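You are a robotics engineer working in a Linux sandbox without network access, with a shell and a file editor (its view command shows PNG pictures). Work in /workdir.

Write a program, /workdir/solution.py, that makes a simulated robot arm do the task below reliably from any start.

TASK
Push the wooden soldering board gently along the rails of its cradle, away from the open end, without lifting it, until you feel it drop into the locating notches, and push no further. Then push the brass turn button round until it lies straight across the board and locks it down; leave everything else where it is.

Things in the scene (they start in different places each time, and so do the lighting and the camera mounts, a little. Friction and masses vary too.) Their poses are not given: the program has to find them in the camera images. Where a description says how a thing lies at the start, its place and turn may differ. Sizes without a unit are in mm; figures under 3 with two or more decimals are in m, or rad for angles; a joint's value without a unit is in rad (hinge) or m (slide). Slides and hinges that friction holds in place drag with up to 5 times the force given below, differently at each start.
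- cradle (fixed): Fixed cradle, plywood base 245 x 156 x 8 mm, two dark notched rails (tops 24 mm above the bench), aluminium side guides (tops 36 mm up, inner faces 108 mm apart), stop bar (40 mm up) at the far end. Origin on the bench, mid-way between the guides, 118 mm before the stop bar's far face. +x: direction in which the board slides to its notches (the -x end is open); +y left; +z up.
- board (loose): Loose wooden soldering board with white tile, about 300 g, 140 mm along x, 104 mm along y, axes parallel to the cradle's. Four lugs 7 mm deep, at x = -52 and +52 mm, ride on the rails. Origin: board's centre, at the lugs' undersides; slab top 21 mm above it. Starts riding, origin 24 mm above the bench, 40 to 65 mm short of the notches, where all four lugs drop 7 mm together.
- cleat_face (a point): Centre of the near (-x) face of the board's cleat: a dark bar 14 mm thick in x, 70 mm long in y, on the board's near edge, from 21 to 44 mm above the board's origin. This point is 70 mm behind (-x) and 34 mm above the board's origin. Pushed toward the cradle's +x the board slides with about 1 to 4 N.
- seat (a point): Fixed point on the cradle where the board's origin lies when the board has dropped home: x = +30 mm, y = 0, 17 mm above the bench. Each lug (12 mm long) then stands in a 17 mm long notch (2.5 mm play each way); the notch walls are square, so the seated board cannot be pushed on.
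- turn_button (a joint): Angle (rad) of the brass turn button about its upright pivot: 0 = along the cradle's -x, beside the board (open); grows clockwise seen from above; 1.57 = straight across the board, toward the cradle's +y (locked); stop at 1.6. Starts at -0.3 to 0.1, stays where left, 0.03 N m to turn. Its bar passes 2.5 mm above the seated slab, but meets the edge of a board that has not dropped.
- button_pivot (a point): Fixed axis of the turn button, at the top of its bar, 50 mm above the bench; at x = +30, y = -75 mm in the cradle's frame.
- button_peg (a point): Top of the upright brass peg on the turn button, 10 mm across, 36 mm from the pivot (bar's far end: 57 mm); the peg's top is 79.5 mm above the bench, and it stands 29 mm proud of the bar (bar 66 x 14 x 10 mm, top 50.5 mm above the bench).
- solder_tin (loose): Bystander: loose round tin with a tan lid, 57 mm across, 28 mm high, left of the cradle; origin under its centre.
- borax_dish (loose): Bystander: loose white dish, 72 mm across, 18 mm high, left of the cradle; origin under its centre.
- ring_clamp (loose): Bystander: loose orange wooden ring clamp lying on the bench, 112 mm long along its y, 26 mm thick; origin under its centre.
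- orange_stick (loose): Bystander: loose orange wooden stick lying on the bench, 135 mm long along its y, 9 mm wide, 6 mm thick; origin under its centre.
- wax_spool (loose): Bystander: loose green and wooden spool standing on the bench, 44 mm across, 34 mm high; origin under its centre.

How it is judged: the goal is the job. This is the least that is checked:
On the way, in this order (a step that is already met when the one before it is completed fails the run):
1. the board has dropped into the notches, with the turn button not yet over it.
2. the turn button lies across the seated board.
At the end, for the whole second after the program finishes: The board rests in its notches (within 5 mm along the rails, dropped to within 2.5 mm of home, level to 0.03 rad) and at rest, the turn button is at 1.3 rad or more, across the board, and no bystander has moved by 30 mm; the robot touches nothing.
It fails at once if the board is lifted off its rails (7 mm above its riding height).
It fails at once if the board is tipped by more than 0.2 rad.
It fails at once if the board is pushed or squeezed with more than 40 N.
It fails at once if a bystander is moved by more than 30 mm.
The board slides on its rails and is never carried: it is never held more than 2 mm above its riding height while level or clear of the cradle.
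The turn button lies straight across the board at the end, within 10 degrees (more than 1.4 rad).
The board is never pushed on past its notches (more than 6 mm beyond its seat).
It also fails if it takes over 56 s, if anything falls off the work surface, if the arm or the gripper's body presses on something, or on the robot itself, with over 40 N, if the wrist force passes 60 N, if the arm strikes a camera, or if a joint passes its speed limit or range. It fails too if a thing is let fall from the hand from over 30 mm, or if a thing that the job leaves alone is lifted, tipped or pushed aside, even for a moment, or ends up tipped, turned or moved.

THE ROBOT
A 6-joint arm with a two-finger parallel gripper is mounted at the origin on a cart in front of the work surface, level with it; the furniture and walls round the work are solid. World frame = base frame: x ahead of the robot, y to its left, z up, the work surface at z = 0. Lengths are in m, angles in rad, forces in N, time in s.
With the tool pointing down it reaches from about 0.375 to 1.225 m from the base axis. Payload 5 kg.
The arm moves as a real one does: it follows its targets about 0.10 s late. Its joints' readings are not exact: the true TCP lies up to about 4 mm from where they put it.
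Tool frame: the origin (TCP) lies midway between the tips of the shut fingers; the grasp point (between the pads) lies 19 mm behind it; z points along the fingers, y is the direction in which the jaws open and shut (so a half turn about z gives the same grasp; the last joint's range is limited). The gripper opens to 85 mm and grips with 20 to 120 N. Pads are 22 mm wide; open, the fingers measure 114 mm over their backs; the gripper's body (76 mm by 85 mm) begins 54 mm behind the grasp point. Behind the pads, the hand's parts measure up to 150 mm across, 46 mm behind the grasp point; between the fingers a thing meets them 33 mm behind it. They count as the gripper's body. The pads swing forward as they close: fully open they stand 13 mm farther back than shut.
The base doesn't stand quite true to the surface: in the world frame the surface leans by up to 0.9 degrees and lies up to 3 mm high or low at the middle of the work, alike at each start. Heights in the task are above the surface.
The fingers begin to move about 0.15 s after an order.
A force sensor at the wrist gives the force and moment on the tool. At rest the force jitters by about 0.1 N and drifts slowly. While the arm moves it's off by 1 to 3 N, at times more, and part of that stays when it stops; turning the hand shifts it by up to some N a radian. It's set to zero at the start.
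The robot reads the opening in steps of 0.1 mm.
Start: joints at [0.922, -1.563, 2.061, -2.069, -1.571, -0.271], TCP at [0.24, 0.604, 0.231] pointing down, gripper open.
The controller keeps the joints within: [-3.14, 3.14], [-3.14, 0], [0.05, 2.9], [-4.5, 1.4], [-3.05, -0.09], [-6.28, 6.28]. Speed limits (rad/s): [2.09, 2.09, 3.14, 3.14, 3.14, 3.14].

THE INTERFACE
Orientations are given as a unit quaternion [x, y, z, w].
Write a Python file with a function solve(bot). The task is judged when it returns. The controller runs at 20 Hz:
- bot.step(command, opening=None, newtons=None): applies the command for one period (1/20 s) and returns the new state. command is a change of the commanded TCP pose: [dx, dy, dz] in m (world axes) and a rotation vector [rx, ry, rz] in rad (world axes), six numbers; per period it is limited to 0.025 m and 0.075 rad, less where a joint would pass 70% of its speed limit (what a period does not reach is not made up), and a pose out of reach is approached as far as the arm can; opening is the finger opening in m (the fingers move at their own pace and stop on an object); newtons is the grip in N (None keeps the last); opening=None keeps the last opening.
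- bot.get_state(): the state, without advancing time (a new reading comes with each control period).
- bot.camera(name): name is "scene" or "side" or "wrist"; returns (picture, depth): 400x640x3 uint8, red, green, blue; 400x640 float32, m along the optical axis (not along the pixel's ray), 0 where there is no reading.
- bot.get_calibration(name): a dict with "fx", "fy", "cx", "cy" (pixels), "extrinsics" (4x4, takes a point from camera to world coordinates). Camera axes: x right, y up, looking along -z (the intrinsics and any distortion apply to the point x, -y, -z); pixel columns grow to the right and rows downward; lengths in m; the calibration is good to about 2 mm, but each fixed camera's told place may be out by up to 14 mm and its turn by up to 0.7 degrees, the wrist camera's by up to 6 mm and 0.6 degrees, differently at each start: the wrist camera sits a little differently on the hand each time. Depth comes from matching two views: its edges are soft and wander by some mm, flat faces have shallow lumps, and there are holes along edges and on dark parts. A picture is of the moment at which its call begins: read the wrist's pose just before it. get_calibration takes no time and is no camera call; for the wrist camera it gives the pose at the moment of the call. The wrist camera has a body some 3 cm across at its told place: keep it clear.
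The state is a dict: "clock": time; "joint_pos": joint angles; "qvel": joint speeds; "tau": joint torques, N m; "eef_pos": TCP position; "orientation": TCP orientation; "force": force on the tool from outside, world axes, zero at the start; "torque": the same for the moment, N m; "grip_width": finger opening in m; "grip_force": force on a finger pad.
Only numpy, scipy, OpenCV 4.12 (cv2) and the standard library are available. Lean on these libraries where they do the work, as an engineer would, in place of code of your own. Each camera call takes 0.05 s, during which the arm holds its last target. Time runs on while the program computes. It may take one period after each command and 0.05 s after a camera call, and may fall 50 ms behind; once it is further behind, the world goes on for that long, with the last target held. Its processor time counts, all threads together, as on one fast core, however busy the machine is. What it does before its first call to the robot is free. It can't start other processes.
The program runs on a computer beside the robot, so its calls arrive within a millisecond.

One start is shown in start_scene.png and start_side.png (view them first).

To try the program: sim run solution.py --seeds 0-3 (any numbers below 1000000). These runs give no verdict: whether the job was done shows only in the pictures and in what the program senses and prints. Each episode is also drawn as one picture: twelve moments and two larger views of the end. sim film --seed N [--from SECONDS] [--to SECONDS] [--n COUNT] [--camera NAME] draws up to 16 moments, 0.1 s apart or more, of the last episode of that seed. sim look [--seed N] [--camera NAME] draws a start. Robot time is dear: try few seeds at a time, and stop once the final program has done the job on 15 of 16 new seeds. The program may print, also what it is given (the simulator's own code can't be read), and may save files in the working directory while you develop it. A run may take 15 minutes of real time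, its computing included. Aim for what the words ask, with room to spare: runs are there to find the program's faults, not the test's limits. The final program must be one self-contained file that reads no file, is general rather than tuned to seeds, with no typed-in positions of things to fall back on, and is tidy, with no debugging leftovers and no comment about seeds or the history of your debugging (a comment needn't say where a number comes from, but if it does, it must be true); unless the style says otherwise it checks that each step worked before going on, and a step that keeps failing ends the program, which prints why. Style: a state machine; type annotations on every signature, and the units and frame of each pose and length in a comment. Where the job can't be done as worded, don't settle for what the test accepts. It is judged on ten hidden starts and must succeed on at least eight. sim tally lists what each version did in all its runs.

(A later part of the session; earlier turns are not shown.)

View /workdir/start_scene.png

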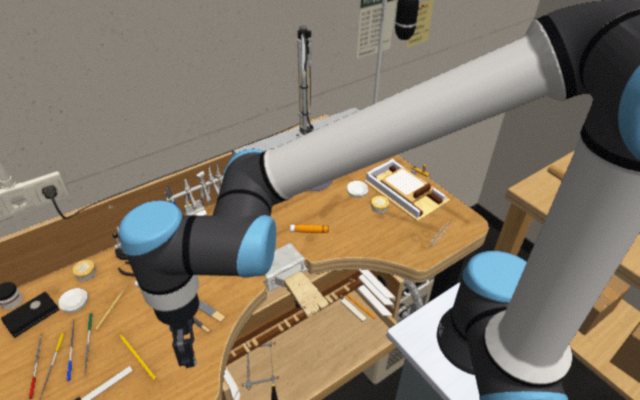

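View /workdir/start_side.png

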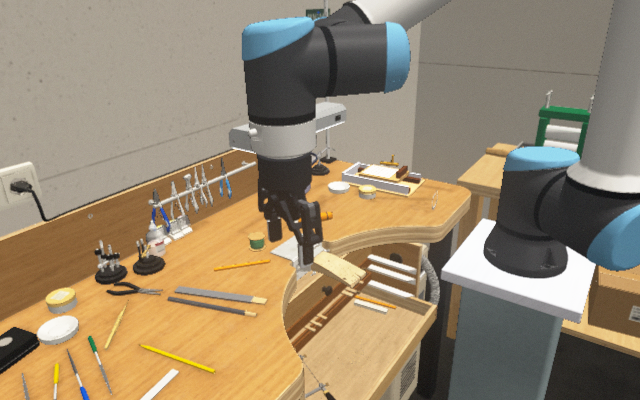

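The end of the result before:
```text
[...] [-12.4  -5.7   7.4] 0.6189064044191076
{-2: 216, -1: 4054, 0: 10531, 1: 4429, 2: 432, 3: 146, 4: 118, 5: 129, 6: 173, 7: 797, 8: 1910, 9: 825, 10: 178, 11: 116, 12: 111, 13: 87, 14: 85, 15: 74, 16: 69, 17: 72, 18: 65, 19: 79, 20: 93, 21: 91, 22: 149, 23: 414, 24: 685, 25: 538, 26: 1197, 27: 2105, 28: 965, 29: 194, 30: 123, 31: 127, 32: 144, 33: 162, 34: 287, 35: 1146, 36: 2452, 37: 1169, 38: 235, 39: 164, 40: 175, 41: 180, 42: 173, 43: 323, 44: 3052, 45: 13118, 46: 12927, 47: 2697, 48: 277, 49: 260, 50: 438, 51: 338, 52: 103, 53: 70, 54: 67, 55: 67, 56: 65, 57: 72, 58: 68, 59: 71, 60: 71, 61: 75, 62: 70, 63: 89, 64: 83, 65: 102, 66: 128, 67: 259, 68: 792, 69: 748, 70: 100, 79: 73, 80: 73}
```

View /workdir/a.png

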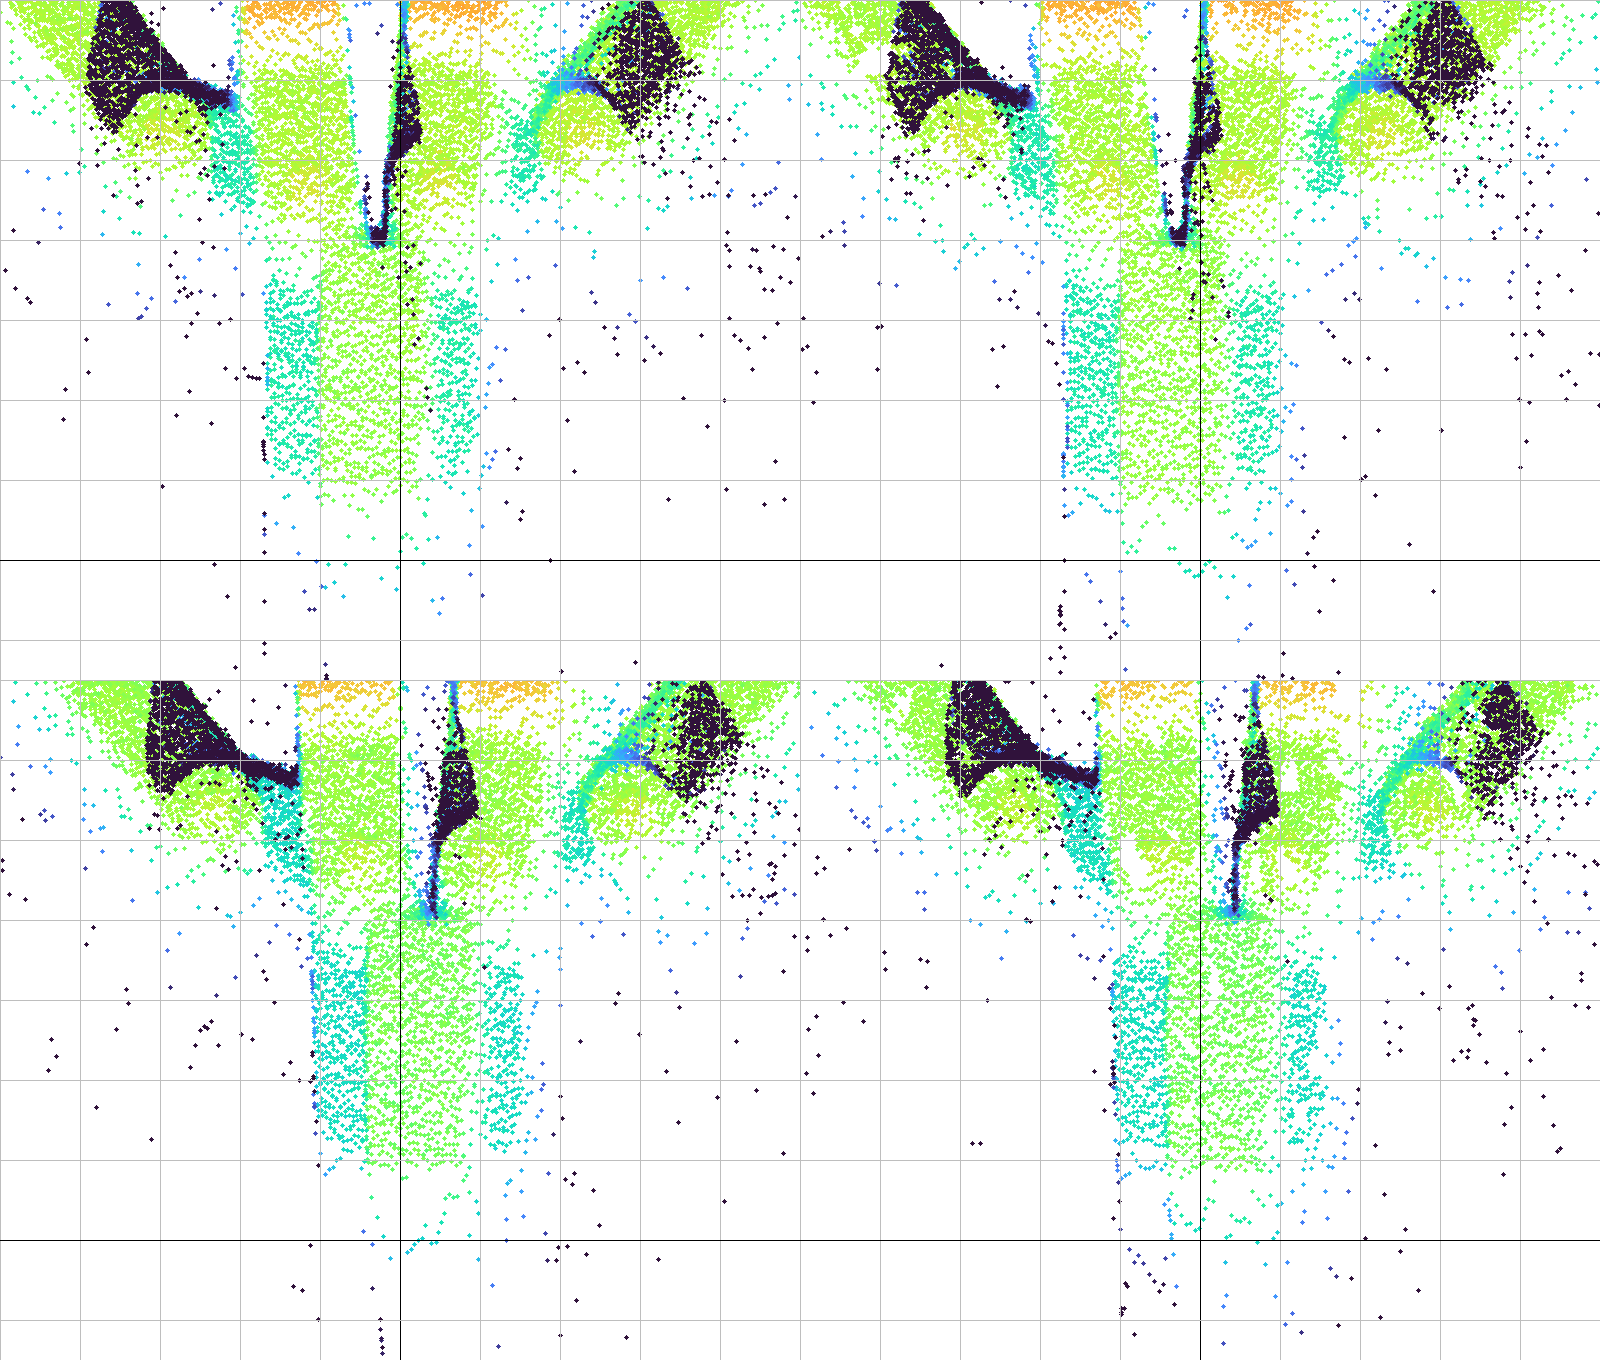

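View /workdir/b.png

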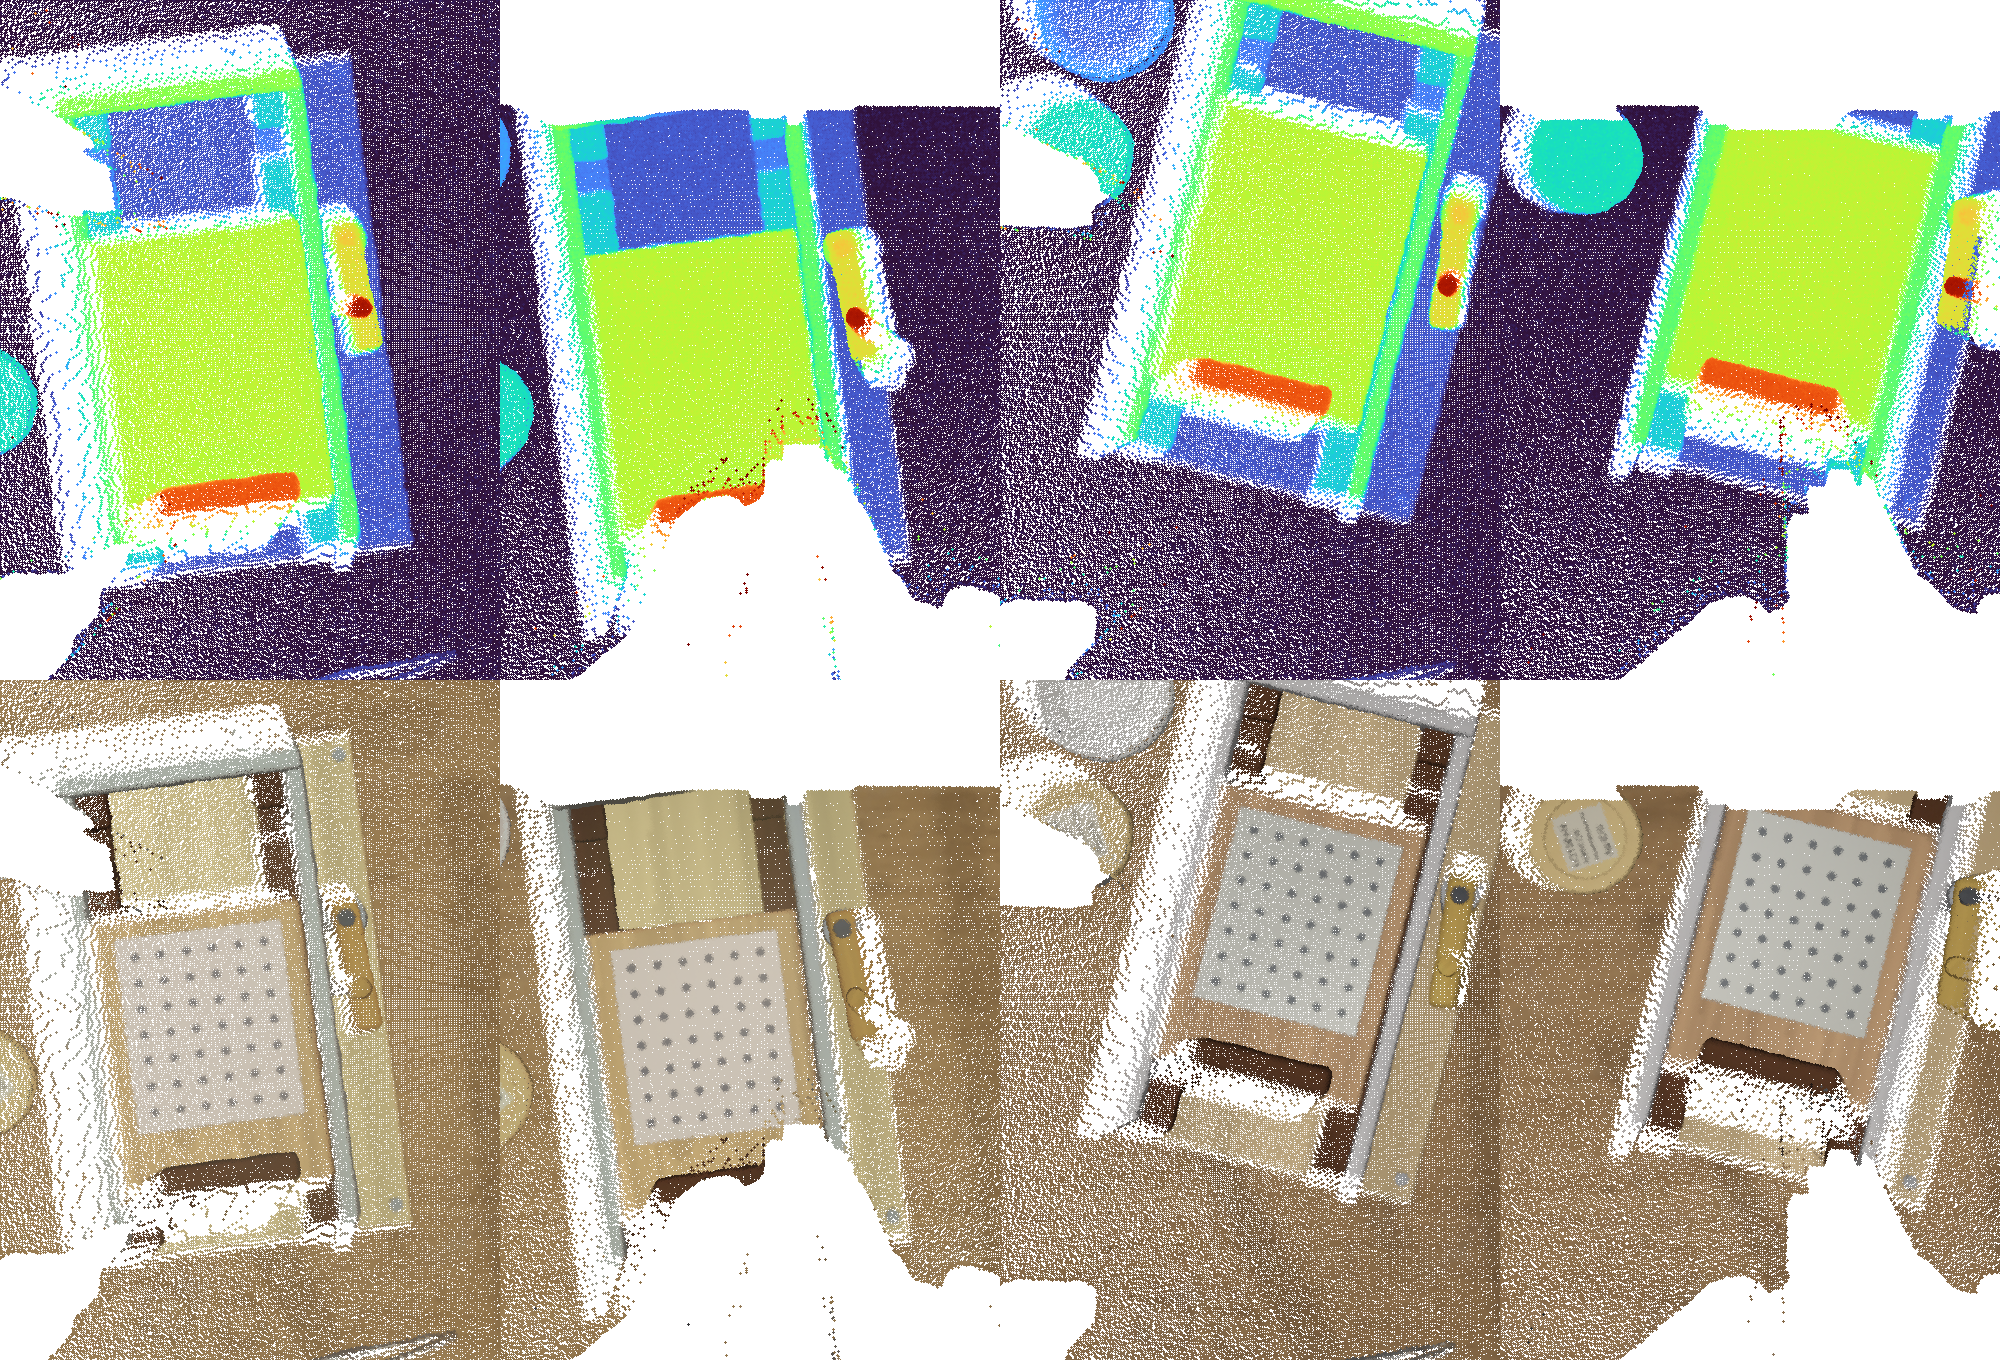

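```bash
cd /workdir; cat > solution.py <<'E'
"""Slide the soldering board into its notches, then lock it with the turn button.

The shut fingers are the pushing tool.  A fixed camera finds the board roughly,
the wrist camera measures cradle, board and button, the wrist force tells when
the board drops, and the wrist camera checks the outcome of each push.

Units: m, rad, N, s.  Poses are 4x4 matrices.  Frames:
  world   the robot's base: x ahead, y left, z up
  bench   world, tilted and raised so that the measured bench top is z = 0
  cradle  on the bench between the guides: x towards the notches, y left, z up
  tool    origin between the shut fingertips, z along the fingers, y along the
          jaws' travel; the wrist camera sits on the +x side
"""
from __future__ import annotations

from dataclasses import dataclass
from enum import Enum, auto
from typing import Any, Callable

import cv2
import numpy as np
from scipy import ndimage
from scipy.optimize import least_squares
from scipy.spatial.transform import Rotation

Array = np.ndarray

# Cradle, board and button (m, cradle frame; heights are above the bench).
GUIDE_Y, GUIDE_TOP = 0.058, 0.036        # centre line (+-) and top of the side guides
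STOP_BAR_X, STOP_BAR_TOP = 0.113, 0.040  # centre line and top of the stop bar
SEAT_X = 0.030                           # the seated board's origin
NOTCH_PLAY = 0.0025                      # each way from the seat
RIDING_TOP, SEATED_TOP = 0.045, 0.038    # slab top on the rails and in the notches
CLEAT_RISE = 0.023                       # cleat top above the slab top
CLEAT_FACE, CLEAT_MIDDLE = 0.070, 0.063  # behind the board's origin
PIVOT = np.array([0.030, -0.075])        # x, y of the button's axis
BAR_TOP, BAR_REACH = 0.0505, 0.057       # the bar's top, and its far end from the pivot
PEG_TOP, PEG_ARM, PEG_RADIUS = 0.0795, 0.036, 0.005
LOCKED = np.pi / 2                       # rad, the button straight across the board

# Shut fingers (m, tool frame).
PAD_SIDE = 0.011                         # |x| of the pads' flat sides
FINGER_BACK = 0.0145                     # |y| of the fingers' backs

# Where the fingertips work (m, cradle frame).
VIEW_POINT = np.array([-0.030, 0.020, 0.130])
HOVER_Z = 0.105                          # clears the peg, the cradle's highest part
CLEAT_PUSH_Z = 0.040                     # low, so that the push does not tip the board
PEG_PUSH_Z = 0.061                       # between the bar's top and the peg's top
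STAND_OFF = 0.008                        # gap to the thing while the fingers come down
CAMERA_RIGHT = -np.pi / 2                # rad, heading of tool x for viewing and sliding

PERIOD = 0.05                            # s
TIME_LIMIT = 56.0                        # s
MIN_REACH = 0.42                         # m from the base axis, kept on the way over
MAX_TRIES = 3


class StepFailed(Exception):
    """A step did not work; the message says why."""


# --------------------------------------------------------------------------- geometry

def make_pose(position: Array, rotation: Rotation) -> Array:
    """Pose from a position (m) and a rotation, both in the same frame."""
    pose = np.eye(4)
    pose[:3, :3], pose[:3, 3] = rotation.as_matrix(), position
    return pose


def hand_pose(position: Array, heading: float) -> Array:
    """Tool pointing down at `position` (m), tool x at `heading` (rad), in the caller's frame."""
    return make_pose(position, Rotation.from_euler("xz", [np.pi, heading]))


def planar_pose(x: float, y: float, yaw: float) -> Array:
    """Pose at x, y (m) and turned by yaw (rad) in the plane z = 0 of the caller's frame."""
    return make_pose(np.array([x, y, 0.0]), Rotation.from_euler("z", yaw))


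def express_in(frame: Array, points: Array) -> Array:
    """Points (m) of the frame's parent, expressed in `frame`."""
    return (points - frame[:3, 3]) @ frame[:3, :3]


def peg_push_pose(angle: float, gap: float = 0.0, height: float = PEG_PUSH_Z) -> Array:
    """Tool pose (cradle frame), the pads' -x side `gap` (m) behind the peg at `angle` (rad)."""
    outward = np.array([-np.cos(angle), np.sin(angle)])
    forward = np.array([np.sin(angle), np.cos(angle)])
    xy = PIVOT + PEG_ARM * outward - (PEG_RADIUS + PAD_SIDE + gap) * forward
    return hand_pose(np.append(xy, height), CAMERA_RIGHT - angle)


# --------------------------------------------------------------------------- perception

@dataclass
class Board:
    """The board as seen, in the cradle frame."""
    x: float     # m, its origin along the rails
    top: float   # m, slab top above the bench
    tilt: float  # rad from level

    @property
    def seated(self) -> bool:
        return (abs(self.x - SEAT_X) < 0.005 and abs(self.top - SEATED_TOP) < 0.0015
                and self.tilt < 0.02)

    def __str__(self) -> str:
        return (f"board {1e3 * (self.x - SEAT_X):+.1f} mm from its seat, "
                f"{1e3 * (self.top - SEATED_TOP):+.1f} mm above home, tilt {self.tilt:.3f} rad")


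def take_cloud(bot: Any, camera: str) -> tuple[Array, Array, Array]:
    """Picture, its pixels' points (m, world; NaN without depth) and the camera's place (m, world)."""
    calibration = bot.get_calibration(camera)
    picture, depth = bot.camera(camera)
    rows, columns = np.indices(depth.shape)
    rays = np.stack([(columns - calibration["cx"]) / calibration["fx"],
                     (calibration["cy"] - rows) / calibration["fy"], -np.ones(depth.shape)], -1)
    pose = np.asarray(calibration["extrinsics"])
    points = rays * np.where(depth > 0, depth, np.nan)[..., None] @ pose[:3, :3].T + pose[:3, 3]
    return picture, points, pose[:3, 3]


def enough(points: Array, count: int, what: str) -> Array:
    """The points, if there are at least `count` of them."""
    if len(points) < count:
        raise StepFailed(f"cannot see {what}")
    return points


def largest_patch(mask: Array) -> Array:
    """The largest connected part of an image mask, without specks and thin fringes."""
    labels, _ = ndimage.label(cv2.morphologyEx(mask.astype(np.uint8), cv2.MORPH_OPEN, np.ones((3, 3))))
    sizes = np.bincount(labels.ravel(), minlength=2)
    return labels == 1 + sizes[1:].argmax()


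def fit_plane(points: Array, bands: tuple[float, ...]) -> Array:
    """(a, b, c) of z = a x + b y + c (m), refitted to the points within each band (m) in turn."""
    design = np.column_stack([points[:, :2], np.ones(len(points))])
    plane = np.array([0.0, 0.0, np.median(points[:, 2])])
    for band in bands:
        near = np.abs(design @ plane - points[:, 2]) < band
        plane = np.linalg.lstsq(design[near], points[near, 2], rcond=None)[0]
    return plane


def fit_bench(cloud: Array, level_band: float, bands: tuple[float, ...]) -> Array:
    """Bench frame in the world, from the points (m, world) within `level_band` (m) of z = 0."""
    points = cloud[::3, ::3].reshape(-1, 3)
    points = enough(points[np.abs(points[:, 2]) < level_band], 500, "the bench")
    a, b, c = fit_plane(points, bands)
    return make_pose(np.array([0.0, 0.0, c]), Rotation.from_rotvec([b, -a, 0.0]))


def find_tile(picture: Array, cloud: Array) -> Array:
    """Rough x, y (m, world) of the board's tile: the biggest white patch at the slab's height."""
    heights = express_in(fit_bench(cloud, 0.05, (0.03, 0.015, 0.008)), cloud)[..., 2]
    hsv = cv2.cvtColor(picture, cv2.COLOR_RGB2HSV)
    white = (hsv[..., 1] < 60) & (hsv[..., 2] > 130)
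    mask = (white & (np.abs(heights - RIDING_TOP) < 0.014)).astype(np.uint8)
    points = enough(cloud[largest_patch(cv2.medianBlur(mask, 5))], 60, "the board's white tile")
    return np.median(points[:, :2], axis=0)


def find_mount_error(cloud: Array, camera: Array) -> Array:
    """Where the wrist camera sees the tool's origin (m, tool frame), from the shut fingers.

    `cloud` is the wrist camera's points and `camera` its place (m, tool frame).
    """
    x, y, z = np.moveaxis(cloud, -1, 0)
    fingers = (np.abs(y) < 0.025) & (np.abs(z + 0.02) < 0.008) & (np.abs(x - PAD_SIDE) < 0.016)
    points = enough(cloud[largest_patch(fingers)], 100, "the fingertips")
    pads = points[points[:, 0] > np.percentile(points[:, 0], 85) - 0.0015]
    side = np.median(pads[:, 0])
    middle = np.mean(np.percentile(pads[:, 1], [5, 95]))
    # The tips end where the rays through the plane of the pads' side stop meeting anything near.
    rays = cloud - camera
    with np.errstate(divide="ignore", invalid="ignore"):
        share = (side - camera[0]) / rays[..., 0]
        on_plane = camera + share[..., None] * rays
    strip = (np.abs(on_plane[..., 1] - middle) < 0.004) & (np.abs(on_plane[..., 2]) < 0.02)
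    solid = enough(on_plane[strip & (share > 0.9)], 20, "the fingertips' end")
    clear = enough(on_plane[strip & (share < 0.8)], 20, "past the fingertips")
    tip = (np.percentile(solid[:, 2], 98) + np.percentile(clear[:, 2], 2)) / 2
    error = np.array([side - PAD_SIDE, middle, tip])
    if np.abs(error).max() > 0.012:
        raise StepFailed(f"the fingertips are seen {np.round(1e3 * error)} mm from where they are")
    return error


def at_height(points: Array, height: float, band: float = 0.0015) -> Array:
    """Mask of the points (m, bench or cradle frame) within `band` (m) of `height` (m)."""
    return np.abs(points[..., 2] - height) < band


def find_cradle(cloud: Array) -> Array:
    """Cradle frame in the world, from wrist points (m, world) taken while the board still rides."""
    bench = fit_bench(cloud, 0.02, (0.008, 0.004, 0.002))
    points = express_in(bench, cloud)

    # First guess: the slab's outline, with the cleat marking its near end.
    slab = enough(points[largest_patch(at_height(points, RIDING_TOP, 0.003))], 3000, "the board")
    centre, _, degrees = cv2.minAreaRect(slab[:, :2].astype(np.float32))
    near = np.linalg.norm(points[..., :2] - centre, axis=-1) < 0.09
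    cleat_top = near & at_height(points, RIDING_TOP + CLEAT_RISE, 0.003)
    cleat = enough(points[largest_patch(cleat_top)], 150, "the cleat")[:, :2].mean(axis=0)
    yaws = np.radians(degrees) + np.arange(4) * np.pi / 2
    axes = np.column_stack([np.cos(yaws), np.sin(yaws)])
    guess = planar_pose(*cleat, yaws[np.argmax(axes @ (centre - cleat))])
    points = express_in(guess, points.reshape(-1, 3))

    # The guides then fix y and the heading, and the stop bar fixes x.
    x, y = points[:, 0], np.abs(points[:, 1])
    guides = points[at_height(points, GUIDE_TOP) & (np.abs(y - GUIDE_Y) < 0.009) & (np.abs(x - 0.07) < 0.1)]
    enough(guides[guides[:, 1] > 0], 100, "the left guide")
    enough(guides[guides[:, 1] < 0], 100, "the right guide")
    stop_bar = points[at_height(points, STOP_BAR_TOP) & (y < 0.045) & (np.abs(x - 0.2) < 0.05)]
    enough(stop_bar, 100, "the stop bar")

    def misfit(shift: Array) -> Array:
        """Distances (m) from the centre lines for a cradle at x, y (m), yaw (rad) of the guess."""
        frame = planar_pose(*shift)
        return np.concatenate([np.abs(express_in(frame, guides)[:, 1]) - GUIDE_Y,
                               express_in(frame, stop_bar)[:, 0] - STOP_BAR_X])

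    start = [np.median(stop_bar[:, 0]) - STOP_BAR_X, 0.0, 0.0]
    fit = least_squares(misfit, start, loss="soft_l1", f_scale=0.004)
    if np.median(np.abs(fit.fun)) > 0.004:
        raise StepFailed("what is seen does not fit the cradle's shape")
    return bench @ guess @ planar_pose(*fit.x)


def find_board(points: Array) -> Board:
    """The board, from wrist points (m, cradle frame)."""
    x, y, z = np.moveaxis(points, -1, 0)
    lane = (np.abs(y) < 0.03) & (np.abs(x + 0.06) < 0.07)
    high = lane & (z > SEATED_TOP + CLEAT_RISE - 0.004) & (z < RIDING_TOP + CLEAT_RISE + 0.006)
    cleat = enough(points[largest_patch(high)], 100, "the cleat")
    cleat = cleat[at_height(cleat, np.percentile(cleat[:, 2], 70))]
    origin = np.mean(np.percentile(cleat[:, 0], [5, 95])) + CLEAT_MIDDLE
    on_slab = (np.abs(x - origin - 0.005) < 0.05) & (np.abs(y) < 0.042) & at_height(points, 0.042, 0.01)
    a, b, c = fit_plane(enough(points[on_slab], 1000, "the slab"), (0.005, 0.002))
    return Board(x=origin, top=a * origin + c, tilt=np.hypot(a, b))


def find_button(points: Array) -> float:
    """The button's angle (rad), from wrist points (m, cradle frame)."""
    offsets = points[..., :2] - PIVOT
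    radii = np.linalg.norm(offsets, axis=-1)
    peg_top = at_height(points, PEG_TOP, 0.003) & (np.abs(radii - PEG_ARM) < 0.01)
    peg = np.median(enough(offsets[peg_top], 20, "the button's peg"), axis=0)
    if abs(np.linalg.norm(peg) - PEG_ARM) > 0.004:
        raise StepFailed("the peg is not where the cradle's pivot allows")
    outward = peg / np.linalg.norm(peg)
    beside = np.abs(offsets @ [-outward[1], outward[0]])
    on_bar = at_height(points, BAR_TOP) & (radii < BAR_REACH + 0.003) & (beside < 0.012)
    bar = enough(offsets[on_bar], 150, "the button's bar").astype(np.float32)
    along = cv2.fitLine(bar, cv2.DIST_L2, 0, 0.001, 0.001)[:2, 0]
    along *= np.sign(along @ outward)
    return float(np.arctan2(along[1], -along[0]))
E
cat > t1.py <<'E'
import pickle,glob,time
from solution import *
np.set_printoptions(precision=2,suppress=True,linewidth=200)
class B:
    def __init__(s,e): s.e=e
    def get_calibration(s,n): return s.e[0]
    def camera(s,n): return s.e[1],s.e[2]
for f in sorted(glob.glob('old/g_*.pkl')):
    d=pickle.load(open(f,'rb'))
    for n in('scene','side'):
        im,P,_=take_cloud(B(d[n]),n)
        try: print(n,find_tile(im,P)*1000)
        except StepFailed as e: print(e)
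for f in sorted(glob.glob('h_*.pkl')):
    d=pickle.load(open(f,'rb'))
    for k in('w1','w3','w4'):
        im,P,c=take_cloud(B(d[k]),k);s=d[k][3];T=make_pose(s['eef_pos'],Rotation.from_quat(s['orientation']))
        print(k,find_mount_error(express_in(T,P),express_in(T,c))*1000)
    for k in('w2','w3'):
        t=time.time();im,P,c=take_cloud(B(d[k]),k);C=find_cradle(P);Q=express_in(C,P)
        print(C[:3,3]*1000,np.arctan2(C[1,0],C[0,0]),find_board(Q),find_button(Q),time.time()-t)
        q=Q.reshape(-1,3)*1000;x,y,z=q.T
        pc=lambda a:np.percentile(a,[2,25,50,75,98])
        print(' gl',pc(y[(abs(z-36)<1.5)&(abs(y-58)<12)&(abs(x)<100)]),'gr',pc(y[(abs(z-36)<1.5)&(abs(y+58)<12)&(abs(x)<100)]),'stop',pc(x[(abs(z-40)<1.5)&(abs(y)<45)&(abs(x-113)<20)]))
        m=(abs(z-50.5)<3)&(abs(x-10)<50)&(abs(y+80)<20);print(' bar',pc(x[m]),pc(y[m]))
        m=(abs(z-79.5)<3)&(abs(x-10)<50)&(abs(y+80)<20);print(' peg',np.median(q[m],0),np.linalg.norm(np.median(q[m],0)[:2]-PIVOT*1000),np.arctan2(np.median(y[m])+75,30-np.median(x[m])))
        m=(abs(z-53)<1.5)&(abs(x-30)<10)&(abs(y+75)<10);print(' screw',np.median(q[m],0),m.sum())
        m=(abs(z-45)<1.5)&(abs(y)<30)&(abs(x)<100);print(' slab',np.percentile(x[m],[.2,99.8]))
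E
python3 t1.py
```

```text
scene [nan nan]
side [nan nan]
scene [ 488.06 -135.72]
side [nan nan]
scene [nan nan]
side [nan nan]
scene [nan nan]
side [nan nan]
w1 [-1.56 -3.66 -6.04]
w3 [-1.47 -3.65 -6.22]
w4 [-1.43 -3.82 -6.32]
[ 500.48 -143.74    6.74] 0.1257011117021177 board -55.5 mm from its seat, +7.6 mm above home, tilt 0.002 rad -0.09290475398302078 0.052153825759887695
 gl [53.86 57.62 58.87 59.97 61.06] gr [-61.42 -59.71 -57.96 -56.24 -51.53] stop [108.93 110.84 113.   115.1  117.7 ]
 bar [-23.32 -11.58  10.28  23.08  36.47] [-84.22 -80.48 -77.48 -74.19 -69.81]
 peg [ -4.99 -78.03  79.5 ] 35.12409831645158 -0.08626547601350841
 screw [ 30.48 -75.09  52.95] 101
 slab [-82.45  41.96]
[ 500.47 -144.11    6.64] 0.12636966828086635 board -55.4 mm from its seat, +7.6 mm above home, tilt 0.003 rad -0.08257178962230682 0.041754961013793945
 gl [54.23 55.66 57.13 58.88 62.11] gr [-61.29 -59.59 -57.77 -55.93 -51.14] stop [108.85 110.78 112.98 115.17 117.78]
 bar [-23.6  -12.23   9.8   22.75  37.18] [-84.25 -80.59 -77.61 -74.03 -69.31]
 peg [ -4.88 -77.87  79.38] 35.00027452651332 -0.08216518751969683
 screw [ 30.88 -74.39  53.08] 154
 slab [-82.6  42.3]
w1 [-2.37  2.06 -7.2 ]
w3 [-2.42  2.18  5.88]
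w4 [-2.41  2.07  6.6 ]
[ 540.94 -190.41    7.8 ] -0.2485352287276654 board -43.3 mm from its seat, +7.6 mm above home, tilt 0.002 rad -0.09185096621513367 0.045606374740600586
 gl [53.84 56.65 58.18 59.34 61.05] gr [-61.3  -59.62 -57.97 -56.32 -51.36] stop [108.69 110.73 112.99 115.21 117.74]
 bar [-23.89 -12.32  11.35  24.16  37.32] [-84.41 -79.81 -76.6  -73.34 -69.24]
 peg [ -5.06 -77.87  79.38] 35.17463569516201 -0.08175801138300226
 screw [ 30.07 -74.85  52.91] 169
 slab [-69.78  54.66]
[ 539.96 -193.54    7.78] -0.24673990275222082 board -43.0 mm from its seat, +7.6 mm above home, tilt 0.003 rad -0.08364642411470413 0.0415043830871582
 gl [57.18 60.08 61.69 62.78 64.42] gr [-58.31 -56.59 -54.86 -53.1  -48.35] stop [108.73 110.6  112.94 115.26 117.89]
 bar [-24.06 -12.29  11.7   24.35  37.34] [-81.16 -76.71 -73.47 -70.13 -65.92]
 peg [ -5.4  -74.52  79.45] 35.404934932321986 0.01366021557858268
 screw [ 30.63 -71.71  53.09] 243
 slab [-69.81  54.5 ]
```

```bash
cd /workdir; cat > t2.py <<'E'
exec(open('t1.py').read().split('for f in')[0])
o=[]
for f in sorted(glob.glob('h_*.pkl')):
    d=pickle.load(open(f,'rb'));r=[]
    for k in('w1','w3','w4'):
        im,P,c=take_cloud(B(d[k]),k);s=d[k][3];T=make_pose(s['eef_pos'],Rotation.from_quat(s['orientation']))
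        Q=express_in(T,P);c=express_in(T,c);e=find_mount_error(Q,c)
        dep=d[k][2]
        I=cv2.applyColorMap((np.clip((dep-.1)/.15,0,1)*255).astype('u1'),cv2.COLORMAP_TURBO);I[dep==0]=255
        r.append(cv2.resize(np.vstack([im[225:300,310:400,::-1],I[225:300,310:400]]),None,fx=3.6,fy=3.6,interpolation=0))
        rays=Q-c;sh=(e[0]+.011-c[0])/rays[...,0];op=c+sh[...,None]*rays
        u=int(np.nanargmin(abs(op[255,300:400,1]-e[1])))+300
        print(k,u,[(v,round(sh[v,u],2).item(),round(op[v,u,2]*1e3,1).item(),int(im[v,u].mean())) for v in range(236,252)])
    o.append(np.hstack(r))
cv2.imwrite('a.png',np.hstack(o))
E
python3 t2.py
```

View /workdir/a.png

```text
w1 350 [(236, 0.24, 2.0, 211), (237, 0.24, 0.8, 213), (238, 0.24, -0.4, 215), (239, 0.24, -1.5, 217), (240, 0.24, -2.7, 217), (241, 0.23, -3.8, 217), (242, 0.25, -5.0, 212), (243, nan, nan, 206), (244, nan, nan, 125), (245, nan, nan, 73), (246, 1.0, -9.3, 69), (247, 1.0, -10.4, 68), (248, 1.0, -11.4, 68), (249, 1.0, -12.4, 68), (250, 1.0, -13.4, 67), (251, 1.0, -14.4, 67)]
w3 350 [(236, 0.72, 1.8, 138), (237, 0.72, 0.6, 147), (238, 0.71, -0.5, 178), (239, 0.7, -1.7, 193), (240, 0.7, -2.9, 195), (241, 0.7, -4.0, 195), (242, 0.73, -5.1, 192), (243, nan, nan, 163), (244, 0.94, -7.3, 93), (245, 0.99, -8.4, 64), (246, 0.99, -9.5, 60), (247, 1.0, -10.5, 61), (248, 1.0, -11.5, 59), (249, 1.0, -12.6, 59), (250, 0.99, -13.6, 58), (251, 1.0, -14.6, 58)]
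w4 350 [(236, 0.73, 1.7, 150), (237, 0.72, 0.5, 149), (238, 0.71, -0.6, 149), (239, 0.71, -1.8, 149), (240, 0.7, -3.0, 148), (241, 0.7, -4.1, 148), (242, 0.7, -5.2, 145), (243, nan, nan, 122), (244, 0.93, -7.4, 70), (245, 1.0, -8.5, 53), (246, 1.0, -9.6, 51), (247, 1.0, -10.6, 50), (248, 1.01, -11.6, 50), (249, 1.0, -12.7, 49), (250, 1.0, -13.7, 50), (251, 1.0, -14.7, 49)]
w1 362 [(236, 0.23, 3.7, 198), (237, 0.23, 2.5, 198), (238, 0.23, 1.3, 198), (239, 0.22, 0.1, 198), (240, 0.22, -1.1, 198), (241, 0.22, -2.2, 198), (242, 0.22, -3.4, 199), (243, 0.22, -4.5, 200), (244, 0.22, -5.6, 201), (245, nan, nan, 195), (246, nan, nan, 110), (247, 0.94, -8.8, 53), (248, 1.0, -9.9, 47), (249, 1.0, -10.9, 47), (250, 0.99, -11.9, 47), (251, 1.0, -12.9, 47)]
w3 362 [(236, 0.83, 3.7, 53), (237, 0.82, 2.5, 53), (238, 0.82, 1.3, 53), (239, 0.81, 0.1, 53), (240, 0.81, -1.0, 53), (241, 0.8, -2.2, 52), (242, 0.79, -3.3, 52), (243, 0.78, -4.4, 52), (244, 0.79, -5.5, 51), (245, 0.85, -6.6, 43), (246, 0.97, -7.7, 22), (247, 1.0, -8.8, 16), (248, 1.01, -9.8, 15), (249, 1.0, -10.8, 14), (250, 1.0, -11.9, 16), (251, 1.0, -12.9, 14)]
w4 362 [(236, 0.83, 3.7, 48), (237, 0.77, 2.5, 49), (238, 0.68, 1.3, 51), (239, 0.65, 0.1, 52), (240, 0.65, -1.0, 52), (241, 0.64, -2.2, 53), (242, 0.64, -3.3, 52), (243, 0.63, -4.4, 53), (244, 0.63, -5.5, 51), (245, nan, nan, 44), (246, nan, nan, 24), (247, 0.99, -8.8, 17), (248, 1.0, -9.8, 17), (249, 1.0, -10.8, 14), (250, 1.0, -11.9, 16), (251, 1.0, -12.9, 17)]
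```

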